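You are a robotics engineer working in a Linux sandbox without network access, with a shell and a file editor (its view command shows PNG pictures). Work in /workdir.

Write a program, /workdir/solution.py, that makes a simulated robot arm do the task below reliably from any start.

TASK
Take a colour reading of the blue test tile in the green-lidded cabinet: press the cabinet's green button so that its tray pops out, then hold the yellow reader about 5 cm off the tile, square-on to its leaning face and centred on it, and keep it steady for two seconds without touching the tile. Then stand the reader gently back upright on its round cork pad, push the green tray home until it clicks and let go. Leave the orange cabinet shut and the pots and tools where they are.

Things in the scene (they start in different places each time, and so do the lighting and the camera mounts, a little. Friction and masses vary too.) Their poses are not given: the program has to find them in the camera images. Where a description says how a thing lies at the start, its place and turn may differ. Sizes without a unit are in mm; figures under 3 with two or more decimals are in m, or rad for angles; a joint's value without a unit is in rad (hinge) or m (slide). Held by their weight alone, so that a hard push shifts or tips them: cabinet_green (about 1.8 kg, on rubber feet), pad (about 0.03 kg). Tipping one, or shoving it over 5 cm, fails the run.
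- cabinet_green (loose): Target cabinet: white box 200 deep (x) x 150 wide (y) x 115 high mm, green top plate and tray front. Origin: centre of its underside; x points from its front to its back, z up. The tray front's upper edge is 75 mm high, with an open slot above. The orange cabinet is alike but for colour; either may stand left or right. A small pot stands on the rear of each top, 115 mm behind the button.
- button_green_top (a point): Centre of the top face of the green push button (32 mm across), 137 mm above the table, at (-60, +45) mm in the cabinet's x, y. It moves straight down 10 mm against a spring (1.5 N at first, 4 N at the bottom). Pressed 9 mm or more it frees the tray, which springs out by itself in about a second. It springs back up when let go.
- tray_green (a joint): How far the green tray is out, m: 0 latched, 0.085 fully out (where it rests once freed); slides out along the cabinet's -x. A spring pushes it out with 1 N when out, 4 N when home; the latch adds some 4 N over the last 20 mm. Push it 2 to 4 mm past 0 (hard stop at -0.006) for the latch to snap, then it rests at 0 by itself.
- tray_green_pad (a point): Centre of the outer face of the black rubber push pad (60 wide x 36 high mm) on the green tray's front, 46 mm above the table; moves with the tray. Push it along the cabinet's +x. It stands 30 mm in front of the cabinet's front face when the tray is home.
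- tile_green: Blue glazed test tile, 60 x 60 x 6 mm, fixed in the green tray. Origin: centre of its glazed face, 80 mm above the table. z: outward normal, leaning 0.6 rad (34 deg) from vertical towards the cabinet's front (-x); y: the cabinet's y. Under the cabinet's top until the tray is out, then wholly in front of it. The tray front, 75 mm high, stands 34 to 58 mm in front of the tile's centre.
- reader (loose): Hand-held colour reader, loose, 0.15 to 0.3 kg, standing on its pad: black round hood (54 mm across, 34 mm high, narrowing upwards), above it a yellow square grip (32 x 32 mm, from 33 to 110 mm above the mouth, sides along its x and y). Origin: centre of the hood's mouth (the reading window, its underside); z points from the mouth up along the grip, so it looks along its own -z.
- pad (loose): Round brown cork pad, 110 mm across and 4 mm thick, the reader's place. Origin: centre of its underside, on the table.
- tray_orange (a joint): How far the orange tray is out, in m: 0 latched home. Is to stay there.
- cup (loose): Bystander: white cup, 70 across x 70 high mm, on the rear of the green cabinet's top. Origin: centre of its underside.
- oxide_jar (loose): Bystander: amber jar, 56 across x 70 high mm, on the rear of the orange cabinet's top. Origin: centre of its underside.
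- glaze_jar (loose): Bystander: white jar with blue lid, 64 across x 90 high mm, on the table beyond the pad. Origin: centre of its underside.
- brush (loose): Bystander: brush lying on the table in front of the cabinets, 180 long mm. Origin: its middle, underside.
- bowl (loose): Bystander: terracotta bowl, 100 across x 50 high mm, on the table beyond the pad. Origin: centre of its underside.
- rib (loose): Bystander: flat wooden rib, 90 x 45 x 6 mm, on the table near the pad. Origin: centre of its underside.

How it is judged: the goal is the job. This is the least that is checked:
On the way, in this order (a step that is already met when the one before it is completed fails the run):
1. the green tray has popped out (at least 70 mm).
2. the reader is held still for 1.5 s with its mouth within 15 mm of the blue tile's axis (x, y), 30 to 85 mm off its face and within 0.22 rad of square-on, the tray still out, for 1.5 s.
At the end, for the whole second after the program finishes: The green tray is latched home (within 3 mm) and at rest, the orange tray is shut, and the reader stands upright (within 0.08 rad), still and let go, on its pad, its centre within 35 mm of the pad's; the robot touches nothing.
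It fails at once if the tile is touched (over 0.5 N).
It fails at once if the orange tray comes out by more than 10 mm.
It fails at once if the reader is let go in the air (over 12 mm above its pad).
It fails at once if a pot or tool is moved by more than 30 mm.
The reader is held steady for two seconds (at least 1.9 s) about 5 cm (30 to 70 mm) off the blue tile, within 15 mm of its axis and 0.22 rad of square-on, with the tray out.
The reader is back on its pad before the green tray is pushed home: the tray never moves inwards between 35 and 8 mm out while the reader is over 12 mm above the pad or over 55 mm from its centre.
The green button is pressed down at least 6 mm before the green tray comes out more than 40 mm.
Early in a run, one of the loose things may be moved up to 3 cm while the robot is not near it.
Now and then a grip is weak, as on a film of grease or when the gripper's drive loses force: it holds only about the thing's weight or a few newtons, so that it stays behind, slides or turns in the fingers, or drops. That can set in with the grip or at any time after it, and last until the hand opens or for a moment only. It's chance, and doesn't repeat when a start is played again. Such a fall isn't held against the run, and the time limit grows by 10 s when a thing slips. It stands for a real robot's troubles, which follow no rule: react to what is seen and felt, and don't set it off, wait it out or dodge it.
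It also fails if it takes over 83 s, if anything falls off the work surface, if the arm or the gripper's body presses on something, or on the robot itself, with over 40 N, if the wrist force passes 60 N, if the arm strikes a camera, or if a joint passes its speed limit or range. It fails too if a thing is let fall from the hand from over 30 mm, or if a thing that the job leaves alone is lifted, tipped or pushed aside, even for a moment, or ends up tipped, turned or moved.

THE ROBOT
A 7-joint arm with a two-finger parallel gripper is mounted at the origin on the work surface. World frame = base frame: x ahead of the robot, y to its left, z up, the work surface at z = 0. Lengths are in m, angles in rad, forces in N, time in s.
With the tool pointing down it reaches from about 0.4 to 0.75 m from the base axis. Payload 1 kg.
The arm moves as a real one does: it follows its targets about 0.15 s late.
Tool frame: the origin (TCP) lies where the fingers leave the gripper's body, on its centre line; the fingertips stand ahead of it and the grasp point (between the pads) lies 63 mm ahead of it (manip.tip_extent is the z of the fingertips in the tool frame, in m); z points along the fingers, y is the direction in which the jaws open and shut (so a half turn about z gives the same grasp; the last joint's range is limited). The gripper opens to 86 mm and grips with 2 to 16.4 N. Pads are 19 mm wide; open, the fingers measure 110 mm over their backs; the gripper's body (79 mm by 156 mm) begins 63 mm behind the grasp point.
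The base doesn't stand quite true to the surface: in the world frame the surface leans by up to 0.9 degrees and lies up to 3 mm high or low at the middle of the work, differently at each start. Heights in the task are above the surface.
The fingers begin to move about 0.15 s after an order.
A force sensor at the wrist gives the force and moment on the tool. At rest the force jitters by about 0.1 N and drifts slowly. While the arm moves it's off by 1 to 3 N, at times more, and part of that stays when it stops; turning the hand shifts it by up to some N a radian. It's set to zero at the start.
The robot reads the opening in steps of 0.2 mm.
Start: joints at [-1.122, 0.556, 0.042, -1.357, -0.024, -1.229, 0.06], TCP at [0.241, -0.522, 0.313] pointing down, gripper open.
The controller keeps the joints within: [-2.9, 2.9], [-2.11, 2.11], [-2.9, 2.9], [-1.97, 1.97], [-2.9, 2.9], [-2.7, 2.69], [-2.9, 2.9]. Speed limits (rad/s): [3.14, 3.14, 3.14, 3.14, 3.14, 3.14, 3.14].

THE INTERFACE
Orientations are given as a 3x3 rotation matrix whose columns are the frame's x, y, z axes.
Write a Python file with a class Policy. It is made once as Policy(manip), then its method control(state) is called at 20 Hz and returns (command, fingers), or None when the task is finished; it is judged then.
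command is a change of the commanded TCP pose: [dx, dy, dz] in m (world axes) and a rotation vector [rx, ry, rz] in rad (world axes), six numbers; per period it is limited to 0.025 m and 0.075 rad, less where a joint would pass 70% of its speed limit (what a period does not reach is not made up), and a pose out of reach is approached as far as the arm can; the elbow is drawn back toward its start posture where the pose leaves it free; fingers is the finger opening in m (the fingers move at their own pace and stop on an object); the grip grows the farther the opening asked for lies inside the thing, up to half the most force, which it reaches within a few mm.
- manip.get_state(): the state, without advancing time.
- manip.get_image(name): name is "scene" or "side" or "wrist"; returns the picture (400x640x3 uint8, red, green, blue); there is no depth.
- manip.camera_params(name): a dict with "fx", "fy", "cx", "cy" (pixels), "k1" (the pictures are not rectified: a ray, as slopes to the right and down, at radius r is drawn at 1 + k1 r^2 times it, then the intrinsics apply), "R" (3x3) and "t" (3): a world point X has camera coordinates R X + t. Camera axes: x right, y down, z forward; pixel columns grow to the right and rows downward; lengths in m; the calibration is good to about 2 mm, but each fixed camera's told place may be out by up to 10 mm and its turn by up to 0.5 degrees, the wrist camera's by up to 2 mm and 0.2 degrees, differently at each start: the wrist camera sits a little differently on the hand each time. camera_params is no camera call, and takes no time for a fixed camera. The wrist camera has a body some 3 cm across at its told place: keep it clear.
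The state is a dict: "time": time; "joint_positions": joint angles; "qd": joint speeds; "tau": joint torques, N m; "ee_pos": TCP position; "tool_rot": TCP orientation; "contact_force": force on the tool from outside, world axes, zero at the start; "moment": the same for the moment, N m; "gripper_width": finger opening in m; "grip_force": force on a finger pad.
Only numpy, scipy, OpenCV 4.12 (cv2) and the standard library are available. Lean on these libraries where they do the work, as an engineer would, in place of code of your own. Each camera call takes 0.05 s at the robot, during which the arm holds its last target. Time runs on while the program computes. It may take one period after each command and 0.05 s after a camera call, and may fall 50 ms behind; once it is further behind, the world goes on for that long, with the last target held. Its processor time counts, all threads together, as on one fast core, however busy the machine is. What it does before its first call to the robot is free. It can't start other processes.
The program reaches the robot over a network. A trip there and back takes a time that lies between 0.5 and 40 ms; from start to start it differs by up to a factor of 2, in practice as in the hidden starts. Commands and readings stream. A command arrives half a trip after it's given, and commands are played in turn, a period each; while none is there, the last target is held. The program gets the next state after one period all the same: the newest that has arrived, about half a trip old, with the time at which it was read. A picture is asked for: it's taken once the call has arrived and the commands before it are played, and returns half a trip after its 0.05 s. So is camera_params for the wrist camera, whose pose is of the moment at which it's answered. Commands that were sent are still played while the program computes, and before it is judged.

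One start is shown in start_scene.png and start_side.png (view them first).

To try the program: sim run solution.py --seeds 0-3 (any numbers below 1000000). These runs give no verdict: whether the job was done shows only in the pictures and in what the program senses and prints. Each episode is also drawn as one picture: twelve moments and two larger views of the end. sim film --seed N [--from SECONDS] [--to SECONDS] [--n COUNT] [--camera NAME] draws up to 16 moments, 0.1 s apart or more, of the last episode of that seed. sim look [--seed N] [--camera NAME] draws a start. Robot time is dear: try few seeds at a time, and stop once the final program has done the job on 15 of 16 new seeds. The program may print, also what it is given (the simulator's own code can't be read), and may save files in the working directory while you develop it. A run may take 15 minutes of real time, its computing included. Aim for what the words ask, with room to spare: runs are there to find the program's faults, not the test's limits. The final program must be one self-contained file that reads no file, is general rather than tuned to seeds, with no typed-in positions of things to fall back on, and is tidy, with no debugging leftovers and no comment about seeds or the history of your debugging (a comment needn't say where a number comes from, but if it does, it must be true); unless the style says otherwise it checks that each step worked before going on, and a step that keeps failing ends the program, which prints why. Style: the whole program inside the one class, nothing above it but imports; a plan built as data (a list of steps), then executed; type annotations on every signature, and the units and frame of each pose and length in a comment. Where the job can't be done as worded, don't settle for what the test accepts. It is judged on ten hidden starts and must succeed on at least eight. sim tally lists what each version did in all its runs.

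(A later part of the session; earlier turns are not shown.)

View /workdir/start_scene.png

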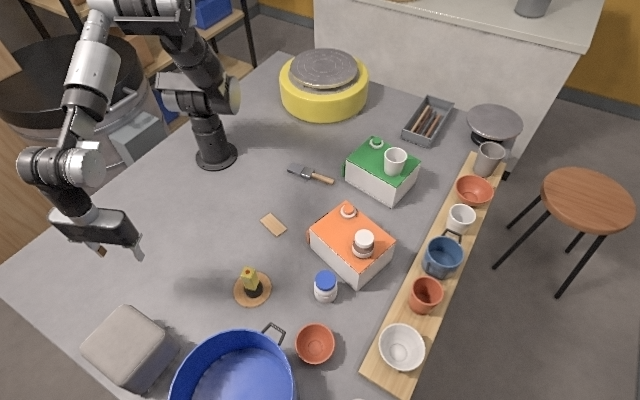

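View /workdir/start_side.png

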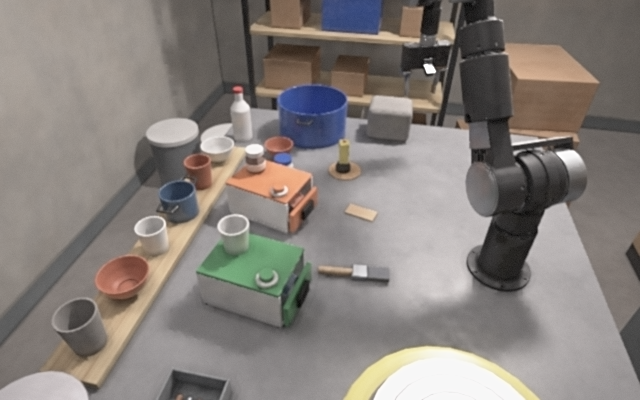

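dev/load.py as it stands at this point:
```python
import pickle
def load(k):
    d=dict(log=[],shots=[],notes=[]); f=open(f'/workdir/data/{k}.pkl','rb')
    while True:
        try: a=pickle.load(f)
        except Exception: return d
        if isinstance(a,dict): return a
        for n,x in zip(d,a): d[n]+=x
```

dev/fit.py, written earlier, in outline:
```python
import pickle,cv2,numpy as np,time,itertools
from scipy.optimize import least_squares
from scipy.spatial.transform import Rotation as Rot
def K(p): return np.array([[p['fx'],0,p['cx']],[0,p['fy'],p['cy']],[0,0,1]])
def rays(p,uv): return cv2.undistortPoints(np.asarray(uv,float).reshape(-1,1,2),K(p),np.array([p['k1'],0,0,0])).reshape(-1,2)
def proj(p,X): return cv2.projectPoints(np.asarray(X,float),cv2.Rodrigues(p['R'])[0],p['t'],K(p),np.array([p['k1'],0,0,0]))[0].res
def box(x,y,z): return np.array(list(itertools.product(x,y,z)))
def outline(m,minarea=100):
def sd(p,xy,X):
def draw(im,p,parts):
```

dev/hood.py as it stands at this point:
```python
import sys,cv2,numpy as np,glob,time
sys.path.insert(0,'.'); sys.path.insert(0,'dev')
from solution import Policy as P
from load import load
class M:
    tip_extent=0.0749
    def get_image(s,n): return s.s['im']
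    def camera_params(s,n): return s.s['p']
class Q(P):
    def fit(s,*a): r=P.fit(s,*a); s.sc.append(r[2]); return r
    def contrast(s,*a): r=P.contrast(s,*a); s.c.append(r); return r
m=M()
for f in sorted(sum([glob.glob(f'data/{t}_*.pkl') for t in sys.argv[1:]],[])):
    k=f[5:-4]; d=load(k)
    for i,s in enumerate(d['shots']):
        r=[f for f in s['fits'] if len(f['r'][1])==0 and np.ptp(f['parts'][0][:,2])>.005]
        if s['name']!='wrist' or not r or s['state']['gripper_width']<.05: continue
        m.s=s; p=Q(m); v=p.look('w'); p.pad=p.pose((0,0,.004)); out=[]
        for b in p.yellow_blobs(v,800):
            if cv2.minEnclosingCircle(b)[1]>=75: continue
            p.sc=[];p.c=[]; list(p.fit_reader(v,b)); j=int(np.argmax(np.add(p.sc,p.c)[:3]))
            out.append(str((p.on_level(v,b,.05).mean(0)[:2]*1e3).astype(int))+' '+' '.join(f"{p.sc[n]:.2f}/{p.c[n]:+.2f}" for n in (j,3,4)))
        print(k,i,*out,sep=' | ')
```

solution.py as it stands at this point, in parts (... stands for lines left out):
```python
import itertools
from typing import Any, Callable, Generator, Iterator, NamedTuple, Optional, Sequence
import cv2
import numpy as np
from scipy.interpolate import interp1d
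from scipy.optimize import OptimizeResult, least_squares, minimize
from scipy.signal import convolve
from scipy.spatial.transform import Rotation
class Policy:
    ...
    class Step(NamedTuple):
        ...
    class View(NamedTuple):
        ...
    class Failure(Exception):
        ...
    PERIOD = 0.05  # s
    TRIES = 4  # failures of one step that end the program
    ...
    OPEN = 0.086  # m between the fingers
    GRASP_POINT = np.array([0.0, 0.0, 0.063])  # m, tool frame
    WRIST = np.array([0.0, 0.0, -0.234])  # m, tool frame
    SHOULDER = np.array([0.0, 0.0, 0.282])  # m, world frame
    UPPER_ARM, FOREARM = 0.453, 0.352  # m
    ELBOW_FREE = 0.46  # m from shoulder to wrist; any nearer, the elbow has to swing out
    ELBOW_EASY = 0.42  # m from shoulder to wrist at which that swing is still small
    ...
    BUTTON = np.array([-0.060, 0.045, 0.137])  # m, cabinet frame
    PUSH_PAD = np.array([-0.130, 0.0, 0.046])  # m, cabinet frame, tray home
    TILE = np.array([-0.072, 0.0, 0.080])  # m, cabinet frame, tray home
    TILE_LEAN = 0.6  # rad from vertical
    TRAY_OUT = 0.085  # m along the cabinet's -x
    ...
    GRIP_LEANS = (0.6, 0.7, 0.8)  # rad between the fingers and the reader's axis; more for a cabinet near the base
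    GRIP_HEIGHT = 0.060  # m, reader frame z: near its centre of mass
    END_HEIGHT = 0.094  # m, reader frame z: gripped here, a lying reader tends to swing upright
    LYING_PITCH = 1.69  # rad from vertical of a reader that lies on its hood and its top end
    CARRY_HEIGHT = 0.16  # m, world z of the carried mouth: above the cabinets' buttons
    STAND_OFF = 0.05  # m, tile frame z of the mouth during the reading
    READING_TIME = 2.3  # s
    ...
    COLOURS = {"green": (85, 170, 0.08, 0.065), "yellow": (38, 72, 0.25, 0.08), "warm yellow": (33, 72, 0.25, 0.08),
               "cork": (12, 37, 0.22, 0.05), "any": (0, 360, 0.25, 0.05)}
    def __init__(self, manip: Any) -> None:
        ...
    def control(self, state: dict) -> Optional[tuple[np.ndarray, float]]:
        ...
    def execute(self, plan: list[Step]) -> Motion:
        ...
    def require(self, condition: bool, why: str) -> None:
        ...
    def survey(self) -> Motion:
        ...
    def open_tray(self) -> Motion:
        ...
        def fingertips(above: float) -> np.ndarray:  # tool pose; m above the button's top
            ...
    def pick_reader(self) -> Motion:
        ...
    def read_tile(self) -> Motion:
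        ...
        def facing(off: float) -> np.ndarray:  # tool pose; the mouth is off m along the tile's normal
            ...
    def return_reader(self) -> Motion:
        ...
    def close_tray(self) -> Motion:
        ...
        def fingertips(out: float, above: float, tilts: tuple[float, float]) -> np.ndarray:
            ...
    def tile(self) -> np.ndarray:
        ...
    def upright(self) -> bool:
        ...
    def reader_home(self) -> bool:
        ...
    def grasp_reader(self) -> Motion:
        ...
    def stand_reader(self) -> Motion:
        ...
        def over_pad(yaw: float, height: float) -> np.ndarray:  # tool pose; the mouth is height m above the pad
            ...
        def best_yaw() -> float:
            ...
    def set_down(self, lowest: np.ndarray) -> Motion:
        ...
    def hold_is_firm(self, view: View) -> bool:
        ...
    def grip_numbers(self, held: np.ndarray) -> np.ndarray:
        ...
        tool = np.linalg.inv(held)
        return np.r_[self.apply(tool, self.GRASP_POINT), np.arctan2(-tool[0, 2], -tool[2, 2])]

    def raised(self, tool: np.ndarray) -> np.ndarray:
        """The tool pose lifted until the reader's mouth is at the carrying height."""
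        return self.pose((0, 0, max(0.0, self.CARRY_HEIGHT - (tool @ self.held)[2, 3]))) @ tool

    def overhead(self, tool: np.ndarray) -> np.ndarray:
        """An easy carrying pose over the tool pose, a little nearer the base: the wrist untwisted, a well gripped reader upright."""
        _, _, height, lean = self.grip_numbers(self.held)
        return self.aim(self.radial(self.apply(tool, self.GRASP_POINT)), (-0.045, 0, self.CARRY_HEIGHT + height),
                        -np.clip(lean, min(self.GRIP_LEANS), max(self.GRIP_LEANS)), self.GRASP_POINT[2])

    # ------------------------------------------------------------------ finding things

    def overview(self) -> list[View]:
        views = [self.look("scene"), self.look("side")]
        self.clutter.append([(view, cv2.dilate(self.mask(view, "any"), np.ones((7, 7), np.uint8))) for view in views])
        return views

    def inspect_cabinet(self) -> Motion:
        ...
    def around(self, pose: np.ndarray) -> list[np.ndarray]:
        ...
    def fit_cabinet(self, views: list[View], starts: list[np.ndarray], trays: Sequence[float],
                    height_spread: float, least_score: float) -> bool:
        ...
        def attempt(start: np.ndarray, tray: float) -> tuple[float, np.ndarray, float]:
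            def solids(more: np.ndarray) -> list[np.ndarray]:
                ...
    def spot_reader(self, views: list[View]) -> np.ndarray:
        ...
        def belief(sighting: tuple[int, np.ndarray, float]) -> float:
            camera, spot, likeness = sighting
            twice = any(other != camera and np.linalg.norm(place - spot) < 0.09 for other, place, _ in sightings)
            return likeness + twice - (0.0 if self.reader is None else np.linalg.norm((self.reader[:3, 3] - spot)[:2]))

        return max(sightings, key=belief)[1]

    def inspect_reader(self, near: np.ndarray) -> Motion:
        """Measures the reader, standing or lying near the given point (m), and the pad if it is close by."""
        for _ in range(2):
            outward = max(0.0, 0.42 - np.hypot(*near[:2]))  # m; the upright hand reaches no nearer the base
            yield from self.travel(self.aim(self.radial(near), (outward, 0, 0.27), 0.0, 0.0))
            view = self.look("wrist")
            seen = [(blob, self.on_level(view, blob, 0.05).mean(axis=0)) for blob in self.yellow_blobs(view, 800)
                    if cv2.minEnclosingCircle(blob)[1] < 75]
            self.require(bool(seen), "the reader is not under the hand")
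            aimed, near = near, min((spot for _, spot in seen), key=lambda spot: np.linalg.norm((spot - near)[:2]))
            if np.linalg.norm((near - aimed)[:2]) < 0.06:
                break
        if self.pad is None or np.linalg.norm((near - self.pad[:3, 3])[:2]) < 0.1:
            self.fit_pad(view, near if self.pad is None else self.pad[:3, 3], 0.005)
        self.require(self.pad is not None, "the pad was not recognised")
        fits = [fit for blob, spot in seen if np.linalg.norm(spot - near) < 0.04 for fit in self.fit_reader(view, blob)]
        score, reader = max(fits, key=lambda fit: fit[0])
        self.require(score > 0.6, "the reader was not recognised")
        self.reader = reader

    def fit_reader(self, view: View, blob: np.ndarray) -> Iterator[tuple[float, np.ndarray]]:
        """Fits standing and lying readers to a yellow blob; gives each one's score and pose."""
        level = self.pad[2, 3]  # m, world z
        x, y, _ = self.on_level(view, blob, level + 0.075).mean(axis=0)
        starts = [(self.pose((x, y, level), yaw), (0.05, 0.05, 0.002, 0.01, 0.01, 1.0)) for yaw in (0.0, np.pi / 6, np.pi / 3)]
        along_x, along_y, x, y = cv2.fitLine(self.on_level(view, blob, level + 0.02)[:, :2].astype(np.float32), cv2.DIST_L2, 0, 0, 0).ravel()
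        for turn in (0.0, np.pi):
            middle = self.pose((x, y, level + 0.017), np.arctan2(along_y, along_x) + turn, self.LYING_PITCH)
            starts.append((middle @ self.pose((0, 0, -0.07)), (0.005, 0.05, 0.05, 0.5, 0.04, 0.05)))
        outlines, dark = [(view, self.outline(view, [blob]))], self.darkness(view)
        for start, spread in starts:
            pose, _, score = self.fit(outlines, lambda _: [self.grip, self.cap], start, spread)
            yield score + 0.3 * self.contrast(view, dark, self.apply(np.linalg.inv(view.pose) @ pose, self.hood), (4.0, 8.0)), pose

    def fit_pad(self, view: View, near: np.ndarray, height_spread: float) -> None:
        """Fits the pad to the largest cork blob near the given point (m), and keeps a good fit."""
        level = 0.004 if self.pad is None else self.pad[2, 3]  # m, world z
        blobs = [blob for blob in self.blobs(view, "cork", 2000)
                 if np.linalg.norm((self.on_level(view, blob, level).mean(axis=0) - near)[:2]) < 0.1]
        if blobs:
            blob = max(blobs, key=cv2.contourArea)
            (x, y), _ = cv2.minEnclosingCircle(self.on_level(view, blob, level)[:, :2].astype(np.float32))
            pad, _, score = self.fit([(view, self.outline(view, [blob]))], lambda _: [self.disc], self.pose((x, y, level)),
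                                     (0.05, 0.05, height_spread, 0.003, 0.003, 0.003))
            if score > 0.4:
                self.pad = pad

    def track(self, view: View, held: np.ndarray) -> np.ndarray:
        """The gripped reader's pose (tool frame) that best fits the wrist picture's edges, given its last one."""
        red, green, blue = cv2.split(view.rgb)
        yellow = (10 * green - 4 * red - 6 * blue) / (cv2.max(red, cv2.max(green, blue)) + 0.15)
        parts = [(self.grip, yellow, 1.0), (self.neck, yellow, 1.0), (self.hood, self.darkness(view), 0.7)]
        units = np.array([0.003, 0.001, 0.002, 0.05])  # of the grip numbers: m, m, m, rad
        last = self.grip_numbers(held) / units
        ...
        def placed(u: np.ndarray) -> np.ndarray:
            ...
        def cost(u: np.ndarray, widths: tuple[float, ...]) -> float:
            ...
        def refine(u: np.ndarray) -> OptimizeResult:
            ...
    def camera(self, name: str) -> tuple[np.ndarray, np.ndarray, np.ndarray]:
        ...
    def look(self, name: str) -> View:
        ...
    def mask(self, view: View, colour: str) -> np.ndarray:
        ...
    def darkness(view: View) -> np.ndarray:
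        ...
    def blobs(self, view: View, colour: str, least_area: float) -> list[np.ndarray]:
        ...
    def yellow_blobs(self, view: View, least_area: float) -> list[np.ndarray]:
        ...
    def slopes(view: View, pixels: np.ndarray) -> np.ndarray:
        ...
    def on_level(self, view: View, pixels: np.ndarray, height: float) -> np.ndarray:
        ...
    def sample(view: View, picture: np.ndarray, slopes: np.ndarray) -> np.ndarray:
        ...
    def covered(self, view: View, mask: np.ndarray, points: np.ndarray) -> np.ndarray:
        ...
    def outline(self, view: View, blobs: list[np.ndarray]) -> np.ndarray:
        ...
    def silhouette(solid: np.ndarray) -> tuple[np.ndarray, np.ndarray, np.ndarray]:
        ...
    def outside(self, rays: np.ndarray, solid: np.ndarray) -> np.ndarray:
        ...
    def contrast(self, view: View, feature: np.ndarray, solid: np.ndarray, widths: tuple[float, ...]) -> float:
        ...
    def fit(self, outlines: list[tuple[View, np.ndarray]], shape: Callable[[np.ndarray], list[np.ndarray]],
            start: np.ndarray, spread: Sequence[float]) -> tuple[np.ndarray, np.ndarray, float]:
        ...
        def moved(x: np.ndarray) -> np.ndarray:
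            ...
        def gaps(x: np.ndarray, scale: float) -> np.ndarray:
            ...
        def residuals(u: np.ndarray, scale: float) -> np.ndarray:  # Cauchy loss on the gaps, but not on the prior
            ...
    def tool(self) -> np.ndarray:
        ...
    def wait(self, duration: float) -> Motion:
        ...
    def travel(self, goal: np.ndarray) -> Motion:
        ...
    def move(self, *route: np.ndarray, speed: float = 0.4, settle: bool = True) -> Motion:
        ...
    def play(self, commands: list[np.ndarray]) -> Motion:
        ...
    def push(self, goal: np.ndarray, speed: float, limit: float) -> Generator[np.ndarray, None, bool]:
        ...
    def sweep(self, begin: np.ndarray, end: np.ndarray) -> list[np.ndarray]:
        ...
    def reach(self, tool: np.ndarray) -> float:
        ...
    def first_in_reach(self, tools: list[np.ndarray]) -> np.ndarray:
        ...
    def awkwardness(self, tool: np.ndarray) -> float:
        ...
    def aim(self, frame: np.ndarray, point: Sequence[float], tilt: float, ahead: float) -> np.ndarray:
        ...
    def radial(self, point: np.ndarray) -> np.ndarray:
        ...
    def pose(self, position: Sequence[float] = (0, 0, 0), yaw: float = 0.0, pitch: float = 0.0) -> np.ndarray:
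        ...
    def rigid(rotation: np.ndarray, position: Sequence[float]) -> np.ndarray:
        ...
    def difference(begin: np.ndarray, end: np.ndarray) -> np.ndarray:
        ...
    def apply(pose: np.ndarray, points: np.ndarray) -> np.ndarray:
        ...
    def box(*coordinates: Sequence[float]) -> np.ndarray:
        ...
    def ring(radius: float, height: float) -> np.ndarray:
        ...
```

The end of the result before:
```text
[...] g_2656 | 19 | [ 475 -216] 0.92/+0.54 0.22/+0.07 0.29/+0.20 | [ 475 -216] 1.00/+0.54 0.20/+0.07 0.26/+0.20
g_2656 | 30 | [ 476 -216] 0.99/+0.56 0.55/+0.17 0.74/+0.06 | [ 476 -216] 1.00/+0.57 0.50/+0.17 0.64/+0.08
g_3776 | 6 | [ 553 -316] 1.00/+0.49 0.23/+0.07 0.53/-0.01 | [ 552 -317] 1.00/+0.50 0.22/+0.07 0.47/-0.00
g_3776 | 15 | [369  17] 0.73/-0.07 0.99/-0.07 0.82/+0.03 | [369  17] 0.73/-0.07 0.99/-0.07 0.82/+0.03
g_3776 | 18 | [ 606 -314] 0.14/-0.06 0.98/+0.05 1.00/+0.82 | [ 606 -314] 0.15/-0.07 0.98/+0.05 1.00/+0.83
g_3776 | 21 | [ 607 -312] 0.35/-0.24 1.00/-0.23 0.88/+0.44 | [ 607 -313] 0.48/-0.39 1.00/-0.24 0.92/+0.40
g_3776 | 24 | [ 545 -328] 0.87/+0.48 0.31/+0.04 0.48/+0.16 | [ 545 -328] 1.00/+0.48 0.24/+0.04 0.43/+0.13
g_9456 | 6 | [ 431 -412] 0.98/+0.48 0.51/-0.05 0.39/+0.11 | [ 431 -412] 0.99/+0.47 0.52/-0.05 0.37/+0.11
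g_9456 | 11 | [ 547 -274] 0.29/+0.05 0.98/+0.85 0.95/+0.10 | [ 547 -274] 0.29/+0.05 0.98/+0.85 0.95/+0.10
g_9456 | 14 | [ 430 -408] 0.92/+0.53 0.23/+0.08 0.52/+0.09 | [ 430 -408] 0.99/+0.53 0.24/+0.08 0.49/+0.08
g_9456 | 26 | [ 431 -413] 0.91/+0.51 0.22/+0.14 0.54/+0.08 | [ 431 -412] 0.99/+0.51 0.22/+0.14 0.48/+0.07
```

```bash
cd /workdir && cat > dev/hood2.py <<'E'
import sys,cv2,numpy as np
sys.path.insert(0,'.'); sys.path.insert(0,'dev')
from solution import Policy as P
from load import load
from fit import proj
class M:
    tip_extent=0.0749
    def get_image(s,n): return s.s['im']
    def camera_params(s,n): return s.s['p']
m=M(); ims=[]
for a in sys.argv[1:]:
    k,i=a.split(':'); m.s=s=load(k)['shots'][int(i)]; p=P(m); v=p.look('w'); p.pad=p.pose((0,0,.008))
    F=[(f,b) for b in p.yellow_blobs(v,800) if cv2.minEnclosingCircle(b)[1]<75 for f in list(p.fit_reader(v,b))[3:]]
    for (sc,T),b in F[:2]:
        im=cv2.resize(s['im'][...,::-1],None,fx=2,fy=2)
        for X in (p.grip,p.hood,p.cap):
            cv2.polylines(im,[cv2.convexHull((2*proj(s['p'],p.apply(T,X))).astype('i4'))],True,(255,0,255),1)
        x,y=(2*b.mean(0)).astype(int); ims.append(cv2.copyMakeBorder(im,250,250,250,250,0)[y:y+500,x:x+500]); print(a,round(sc,2),T[:3,3].round(3),np.arccos(T[2,2]).round(2),T[2,1].round(2))
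cv2.imwrite('m1.png',np.hstack(ims))
E
python3 dev/hood2.py g_3776:15 g_3776:21
```

View /workdir/m1.png

```text
g_3776:15 0.95 [0.291 0.007 0.026] 1.66 -0.02
g_3776:15 0.82 [0.422 0.028 0.034] 1.67 -0.01
g_3776:21 0.92 [ 0.545 -0.352  0.035] 1.68 -0.02
g_3776:21 1.03 [ 0.662 -0.278  0.03 ] 1.71 0.05
```

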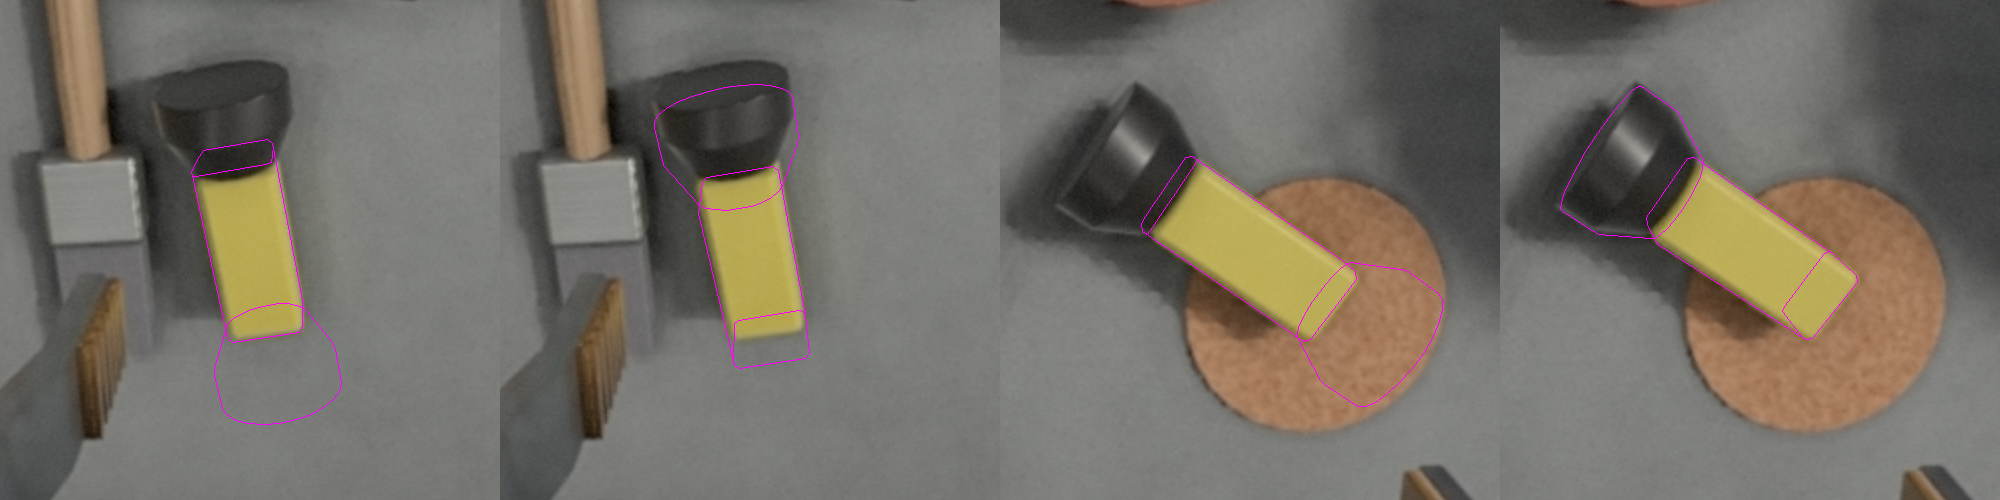

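```bash
cd /workdir && cp solution.py dev/sol_f.py && python3 - <<'E'
exec(open('dev/ed.py').read())
between('    def inspect_reader(','    def fit_pad(','''    def inspect_reader(self, near: np.ndarray) -> Motion:
        """Measures the reader, standing or lying near the given point (m), and the pad if it is close by."""
        for _ in range(2):
            outward = max(0.0, 0.42 - np.hypot(*near[:2]))  # m; the upright hand reaches no nearer the base
            yield from self.travel(self.aim(self.radial(near), (outward, 0, 0.27), 0.0, 0.0))
            view = self.look("wrist")
            self.reader = self.find_reader(view)
            aimed, near = near, self.apply(self.reader, np.array([0.0, 0.0, self.GRIP_HEIGHT]))
            if np.linalg.norm((near - aimed)[:2]) < 0.06:
                break
        if self.pad is None:
            self.fit_pad(view, near, 0.005)
            self.require(self.pad is not None, "the pad was not recognised")
            self.reader = self.find_reader(view)  # now that the height it stands at is known
        elif np.linalg.norm((near - self.pad[:3, 3])[:2]) < 0.1:
            self.fit_pad(view, self.pad[:3, 3], 0.005)

    def level(self) -> float:
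        """The world z (m) of the pad's top face; its thickness until it has been measured."""
        return 0.004 if self.pad is None else self.pad[2, 3]

    def find_reader(self, view: View) -> np.ndarray:
        """The reader's pose that best explains a yellow blob with a dark hood at its end."""
        dark = self.darkness(view)
        fits = [fit for blob in self.yellow_blobs(view, 800) if cv2.minEnclosingCircle(blob)[1] < 75
                for fit in self.fit_reader(view, blob, dark)]
        score, reader = max(fits, key=lambda fit: fit[0], default=(0.0, None))
        self.require(score > 0.2, "the reader was not recognised")
        return reader

    def fit_reader(self, view: View, blob: np.ndarray, dark: np.ndarray) -> Iterator[tuple[float, np.ndarray]]:
        """Fits standing and lying readers to a yellow blob; gives each one's score and pose."""
        level = self.level()
        x, y, _ = self.on_level(view, blob, level + 0.075).mean(axis=0)
        # Start pose, its spread, and the end of the grip at which the blob may stop short.
        starts = [(self.pose((x, y, level), yaw), (0.05, 0.05, 0.002, 0.01, 0.01, 1.0), self.cap)
                  for yaw in (0.0, np.pi / 6, np.pi / 3)]
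        footprint = self.on_level(view, blob, level + 0.02)[:, :2].astype(np.float32)
        along_x, along_y, x, y = cv2.fitLine(footprint, cv2.DIST_L2, 0, 0, 0).ravel()
        for turn in (0.0, np.pi):
            middle = self.pose((x, y, level + 0.017), np.arctan2(along_y, along_x) + turn, self.LYING_PITCH)
            starts.append((middle @ self.pose((0, 0, -0.07)), (0.005, 0.05, 0.05, 0.5, 0.04, 0.05), self.neck))
        outlines = [(view, self.outline(view, [blob]))]
        for start, spread, end in starts:
            pose, _, score = self.fit(outlines, lambda _: [self.grip, end], start, spread)
            hood = self.apply(np.linalg.inv(view.pose) @ pose, self.hood)  # m, camera frame
            yield score ** 2 * self.contrast(view, dark, hood, (5.0, 10.0, 15.0)), pose

''')
rep('''        level = 0.004 if self.pad is None else self.pad[2, 3]  # m, world z
''','''        level = self.level()
''')
between('    def overhead(','    # ------------------------------------------------------------------ finding','''    def overhead(self, tool: np.ndarray) -> np.ndarray:
        """An easy carrying pose near the tool pose, towards the base: wrist untwisted, a well gripped reader upright."""
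        _, _, height, lean = self.grip_numbers(self.held)
        point = self.apply(tool, self.GRASP_POINT)
        inward = max(0.045, np.hypot(*point[:2]) - 0.46)  # m; farther out, the leaning hand would stretch the arm
        return self.aim(self.radial(point), (-inward, 0, self.CARRY_HEIGHT + height),
                        -np.clip(lean, min(self.GRIP_LEANS), max(self.GRIP_LEANS)), self.GRASP_POINT[2])

''')
save()
E
cat > dev/hood.py <<'E'
import sys,cv2,numpy as np,glob,time
sys.path.insert(0,'.'); sys.path.insert(0,'dev')
from solution import Policy as P
from load import load
class M:
    tip_extent=0.0749
    def get_image(s,n): return s.s['im']
    def camera_params(s,n): return s.s['p']
m=M()
for f in sorted(sum([glob.glob(f'data/{t}_*.pkl') for t in sys.argv[1:]],[])):
    k=f[5:-4]; d=load(k)
    for i,s in enumerate(d['shots']):
        r=[f for f in s['fits'] if len(f['r'][1])==0 and np.ptp(f['parts'][0][:,2])>.005]
        if s['name']!='wrist' or not r or s['state']['gripper_width']<.05: continue
        m.s=s; p=P(m); v=p.look('w'); t=time.process_time(); dark=p.darkness(v)
        F=[f for b in p.yellow_blobs(v,800) if cv2.minEnclosingCircle(b)[1]<75 for f in p.fit_reader(v,b,dark)]
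        t=time.process_time()-t
        sc,T=max(F,key=lambda f:f[0]); O=max(r,key=lambda f:f['r'][2])['r'][0]
        rival=max([f[0] for f in F if np.linalg.norm((f[1]-T)[:3,2:])>.3 or np.linalg.norm((f[1]-T)[:3,3])>.02]+[0])
        print(k,i,f"{sc:.2f} rival {rival:.2f} tilt {np.arccos(T[2,2]):.2f} dt {t:.2f}",((T-O)[:3,3]*1e3).round(0), f"dyaw {(np.arctan2(*(O[:3,:3].T@T[:3,:3])[[1,0],0])+.785)%1.5708-.785:.2f}")
E
python3 dev/hood.py c d e f g
```

```text
c_0 6 0.23 rival 0.03 tilt 0.01 dt 0.25 [ 0. -0.  1.] dyaw -0.00
c_0 17 0.38 rival 0.05 tilt 0.01 dt 0.30 [0. 0. 1.] dyaw -0.00
c_2656 6 0.47 rival 0.05 tilt 0.01 dt 0.22 [ 1. -0.  3.] dyaw 0.04
c_2656 17 0.56 rival 0.07 tilt 0.00 dt 0.18 [ 1. -1.  1.] dyaw 0.05
c_3648 6 0.51 rival 0.03 tilt 0.01 dt 0.16 [-1. -0. -0.] dyaw -0.01
c_3648 18 0.64 rival 0.02 tilt 0.01 dt 0.22 [-0.  0.  2.] dyaw -0.04
c_3664 6 0.61 rival 0.10 tilt 0.00 dt 0.23 [ 0. -0.  5.] dyaw 0.02
c_3664 18 0.58 rival 0.07 tilt 0.01 dt 0.20 [ 0. -0.  4.] dyaw -0.04
c_3776 6 0.46 rival 0.00 tilt 0.01 dt 0.21 [-1.  0. -3.] dyaw -0.03
c_3776 18 0.45 rival 0.05 tilt 0.01 dt 0.18 [-1.  1. -4.] dyaw 0.05
c_4624 6 0.52 rival 0.08 tilt 0.01 dt 0.18 [-1.  0.  0.] dyaw -0.00
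c_4624 18 0.60 rival 0.03 tilt 0.01 dt 0.24 [0. 1. 2.] dyaw -0.01
c_4672 6 0.51 rival 0.05 tilt 0.00 dt 0.19 [1. 0. 1.] dyaw -0.06
c_4672 17 0.60 rival 0.02 tilt 0.00 dt 0.23 [ 1. -3.  1.] dyaw 0.05
c_9456 6 0.33 rival 0.06 tilt 0.01 dt 0.18 [ 1. -1.  7.] dyaw -0.02
c_9456 18 0.50 rival 0.01 tilt 0.01 dt 0.20 [ 2. -1.  7.] dyaw -0.02
d_3648 9 0.54 rival 0.02 tilt 0.01 dt 0.18 [ 0. -0.  1.] dyaw -0.00
d_3648 14 0.85 rival 0.24 tilt 1.69 dt 0.38 [0. 0. 1.] dyaw 0.00
d_3648 18 0.64 rival 0.01 tilt 0.00 dt 0.13 [ 1. -0.  2.] dyaw -0.00
d_3648 30 0.62 rival 0.01 tilt 0.00 dt 0.16 [ 1. -0.  2.] dyaw 0.02
d_3664 6 0.59 rival 0.10 tilt 0.00 dt 0.19 [ 1. -1.  5.] dyaw 0.00
d_3664 11 0.87 rival 0.28 tilt 1.67 dt 0.22 [ 0. -0.  2.] dyaw 0.00
d_3664 15 0.86 rival 0.14 tilt 1.68 dt 0.15 [ 0. -0.  2.] dyaw -0.01
d_3664 18 0.73 rival 0.13 tilt 1.70 dt 0.15 [100. 101.   5.] dyaw -0.06
d_3664 21 0.67 rival 0.13 tilt 1.69 dt 0.14 [106.  95.   6.] dyaw -0.06
d_3664 24 0.64 rival 0.10 tilt 1.69 dt 0.14 [115.  87.   7.] dyaw -0.04
d_4624 6 0.54 rival 0.10 tilt 0.01 dt 0.18 [ 1. -0.  3.] dyaw -0.04
d_4624 19 0.04 rival 0.02 tilt 1.68 dt 0.44 [1. 0. 3.] dyaw -0.00
d_4624 22 0.09 rival 0.04 tilt 0.00 dt 0.40 [-266.  167.  -23.] dyaw -0.34
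d_4624 25 0.08 rival 0.07 tilt 0.00 dt 0.42 [-267.  166.  -23.] dyaw -0.30
d_4624 28 0.08 rival 0.05 tilt 1.68 dt 0.45 [-113. -293.   -2.] dyaw -0.02
d_4672 6 0.51 rival 0.11 tilt 0.00 dt 0.17 [-0. -0. -0.] dyaw -0.05
d_4672 11 0.58 rival 0.00 tilt 1.71 dt 0.19 [134. -36.   7.] dyaw 0.01
d_4672 14 0.59 rival 0.01 tilt 1.70 dt 0.21 [136. -35.   8.] dyaw 0.00
d_4672 19 0.95 rival 0.33 tilt 1.69 dt 0.18 [ 2. -0.  3.] dyaw 0.02
d_4672 22 0.95 rival 0.33 tilt 1.69 dt 0.23 [1. 0. 2.] dyaw 0.00
e_112 6 0.36 rival 0.14 tilt 0.00 dt 0.21 [ 1. -0.  3.] dyaw 0.00
e_112 11 0.47 rival 0.04 tilt 0.01 dt 0.23 [ 2. -1.  6.] dyaw -0.01
e_112 16 0.46 rival 0.04 tilt 0.01 dt 0.22 [ 3. -2.  6.] dyaw -0.03
e_112 28 0.36 rival 0.02 tilt 0.01 dt 0.19 [ 3. -1.  6.] dyaw -0.03
e_1744 6 0.36 rival 0.05 tilt 0.00 dt 0.16 [ 0.  0. -2.] dyaw -0.00
e_1744 18 0.29 rival 0.05 tilt 0.01 dt 0.19 [ 0.  1. -1.] dyaw -0.07
e_2144 6 0.36 rival 0.04 tilt 0.00 dt 0.37 [ 0. -0.  2.] dyaw -0.01
e_2144 18 0.48 rival 0.17 tilt 0.01 dt 0.38 [ 1. -1.  3.] dyaw 0.01
e_2752 6 0.58 rival 0.13 tilt 0.01 dt 0.29 [ 0. -0.  0.] dyaw -0.02
e_2752 18 0.66 rival 0.03 tilt 0.01 dt 0.23 [-0.  1. -2.] dyaw 0.04
e_3264 6 0.66 rival 0.08 tilt 0.01 dt 0.21 [ 0. -0.  2.] dyaw 0.02
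e_3264 18 0.63 rival 0.04 tilt 0.01 dt 0.22 [ 0. -0.  1.] dyaw 0.01
e_400 6 0.66 rival 0.08 tilt 0.00 dt 0.32 [ 1. -0.  3.] dyaw -0.03
e_400 18 0.68 rival 0.08 tilt 0.01 dt 0.28 [ 1. -0.  3.] dyaw 0.04
e_6320 6 0.51 rival 0.05 tilt 0.01 dt 0.20 [ 0. -0.  0.] dyaw 0.05
e_6320 18 0.66 rival 0.01 tilt 0.01 dt 0.18 [ 0. -0.  1.] dyaw -0.02
e_7856 6 0.43 rival 0.02 tilt 0.01 dt 0.19 [ 0. -1. -1.] dyaw 0.00
e_7856 17 0.40 rival 0.06 tilt 0.00 dt 0.18 [ 0. -0. -0.] dyaw 0.01
e_8160 6 0.41 rival 0.06 tilt 0.01 dt 0.34 [-0.  0. -3.] dyaw -0.01
e_8160 18 0.53 rival 0.05 tilt 0.01 dt 0.24 [-0.  0. -3.] dyaw -0.01
e_8688 6 0.39 rival 0.09 tilt 0.00 dt 0.38 [ 0. -0.  0.] dyaw -0.00
e_8688 17 0.44 rival 0.06 tilt 0.00 dt 0.36 [ 1. -0.  2.] dyaw 0.00
e_8736 7 0.29 rival 0.03 tilt 0.00 dt 0.15 [-0.  0. -2.] dyaw -0.00
e_8736 19 0.38 rival 0.04 tilt 0.01 dt 0.18 [-0.  0. -1.] dyaw 0.00
e_9616 6 0.53 rival 0.04 tilt 0.01 dt 0.26 [ 1. -0.  4.] dyaw -0.01
e_9616 18 0.60 rival 0.21 tilt 0.01 dt 0.36 [ 2. -1.  6.] dyaw -0.01
f_112 6 0.34 rival 0.16 tilt 0.00 dt 0.21 [ 1. -0.  3.] dyaw 0.00
f_112 17 0.40 rival 0.01 tilt 0.01 dt 0.21 [ 1. -0.  4.] dyaw -0.00
f_1744 6 0.37 rival 0.04 tilt 0.00 dt 0.20 [-0.  0. -3.] dyaw -0.01
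f_1744 17 0.37 rival 0.01 tilt 0.01 dt 0.21 [-1.  0. -3.] dyaw 0.01
f_2752 6 0.59 rival 0.13 tilt 0.01 dt 0.35 [-0.  0. -0.] dyaw -0.00
f_2752 18 0.66 rival 0.03 tilt 0.01 dt 0.20 [-0.  0. -1.] dyaw 0.00
f_8160 6 0.42 rival 0.05 tilt 0.01 dt 0.32 [ 0.  0. -2.] dyaw -0.05
f_8160 18 0.52 rival 0.08 tilt 0.01 dt 0.20 [-1.  1. -4.] dyaw 0.00
f_8736 6 0.28 rival 0.04 tilt 0.00 dt 0.15 [-0.  0. -2.] dyaw 0.00
f_8736 17 0.40 rival 0.02 tilt 0.01 dt 0.20 [ 0. -0. -0.] dyaw 0.04
g_0 6 0.24 rival 0.04 tilt 0.01 dt 0.38 [0. 0. 1.] dyaw -0.00
g_0 11 0.52 rival 0.04 tilt 0.01 dt 0.29 [ 0. -0.  1.] dyaw -0.00
g_0 23 0.66 rival 0.08 tilt 1.72 dt 0.30 [-11. 103.   3.] dyaw 0.02
g_0 26 0.66 rival 0.06 tilt 1.72 dt 0.61 [119.  71.   4.] dyaw -0.07
g_0 29 0.55 rival 0.03 tilt 1.61 dt 0.35 [130.  74.  10.] dyaw 0.01
g_2656 6 0.46 rival 0.04 tilt 0.01 dt 0.18 [ 0. -1.  0.] dyaw 0.04
g_2656 16 0.64 rival 0.28 tilt 1.71 dt 0.38 [ 44. 135.  -1.] dyaw -0.03
g_2656 19 0.57 rival 0.01 tilt 0.00 dt 0.17 [ 0. -0.  0.] dyaw -0.00
g_2656 30 0.54 rival 0.08 tilt 0.01 dt 0.20 [ 0. -0.  0.] dyaw -0.00
g_3776 6 0.46 rival 0.00 tilt 0.01 dt 0.18 [-1.  0. -3.] dyaw -0.00
g_3776 15 0.17 rival 0.08 tilt 1.70 dt 0.19 [129.  21.   4.] dyaw 0.01
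g_3776 18 0.91 rival 0.00 tilt 1.66 dt 0.15 [-0.  0. -1.] dyaw 0.03
g_3776 21 0.48 rival 0.00 tilt 1.70 dt 0.16 [118.  76.  -3.] dyaw -0.02
g_3776 24 0.47 rival 0.01 tilt 0.01 dt 0.15 [-1.  0. -3.] dyaw 0.00
g_9456 6 0.33 rival 0.06 tilt 0.00 dt 0.17 [ 0. -2.  7.] dyaw 0.04
g_9456 11 0.85 rival 0.08 tilt 1.70 dt 0.24 [ 1. -1.  4.] dyaw 0.01
g_9456 14 0.52 rival 0.03 tilt 0.00 dt 0.20 [ 1. -1.  6.] dyaw -0.01
g_9456 26 0.49 rival 0.03 tilt 0.00 dt 0.22 [ 1. -1.  6.] dyaw -0.01
```

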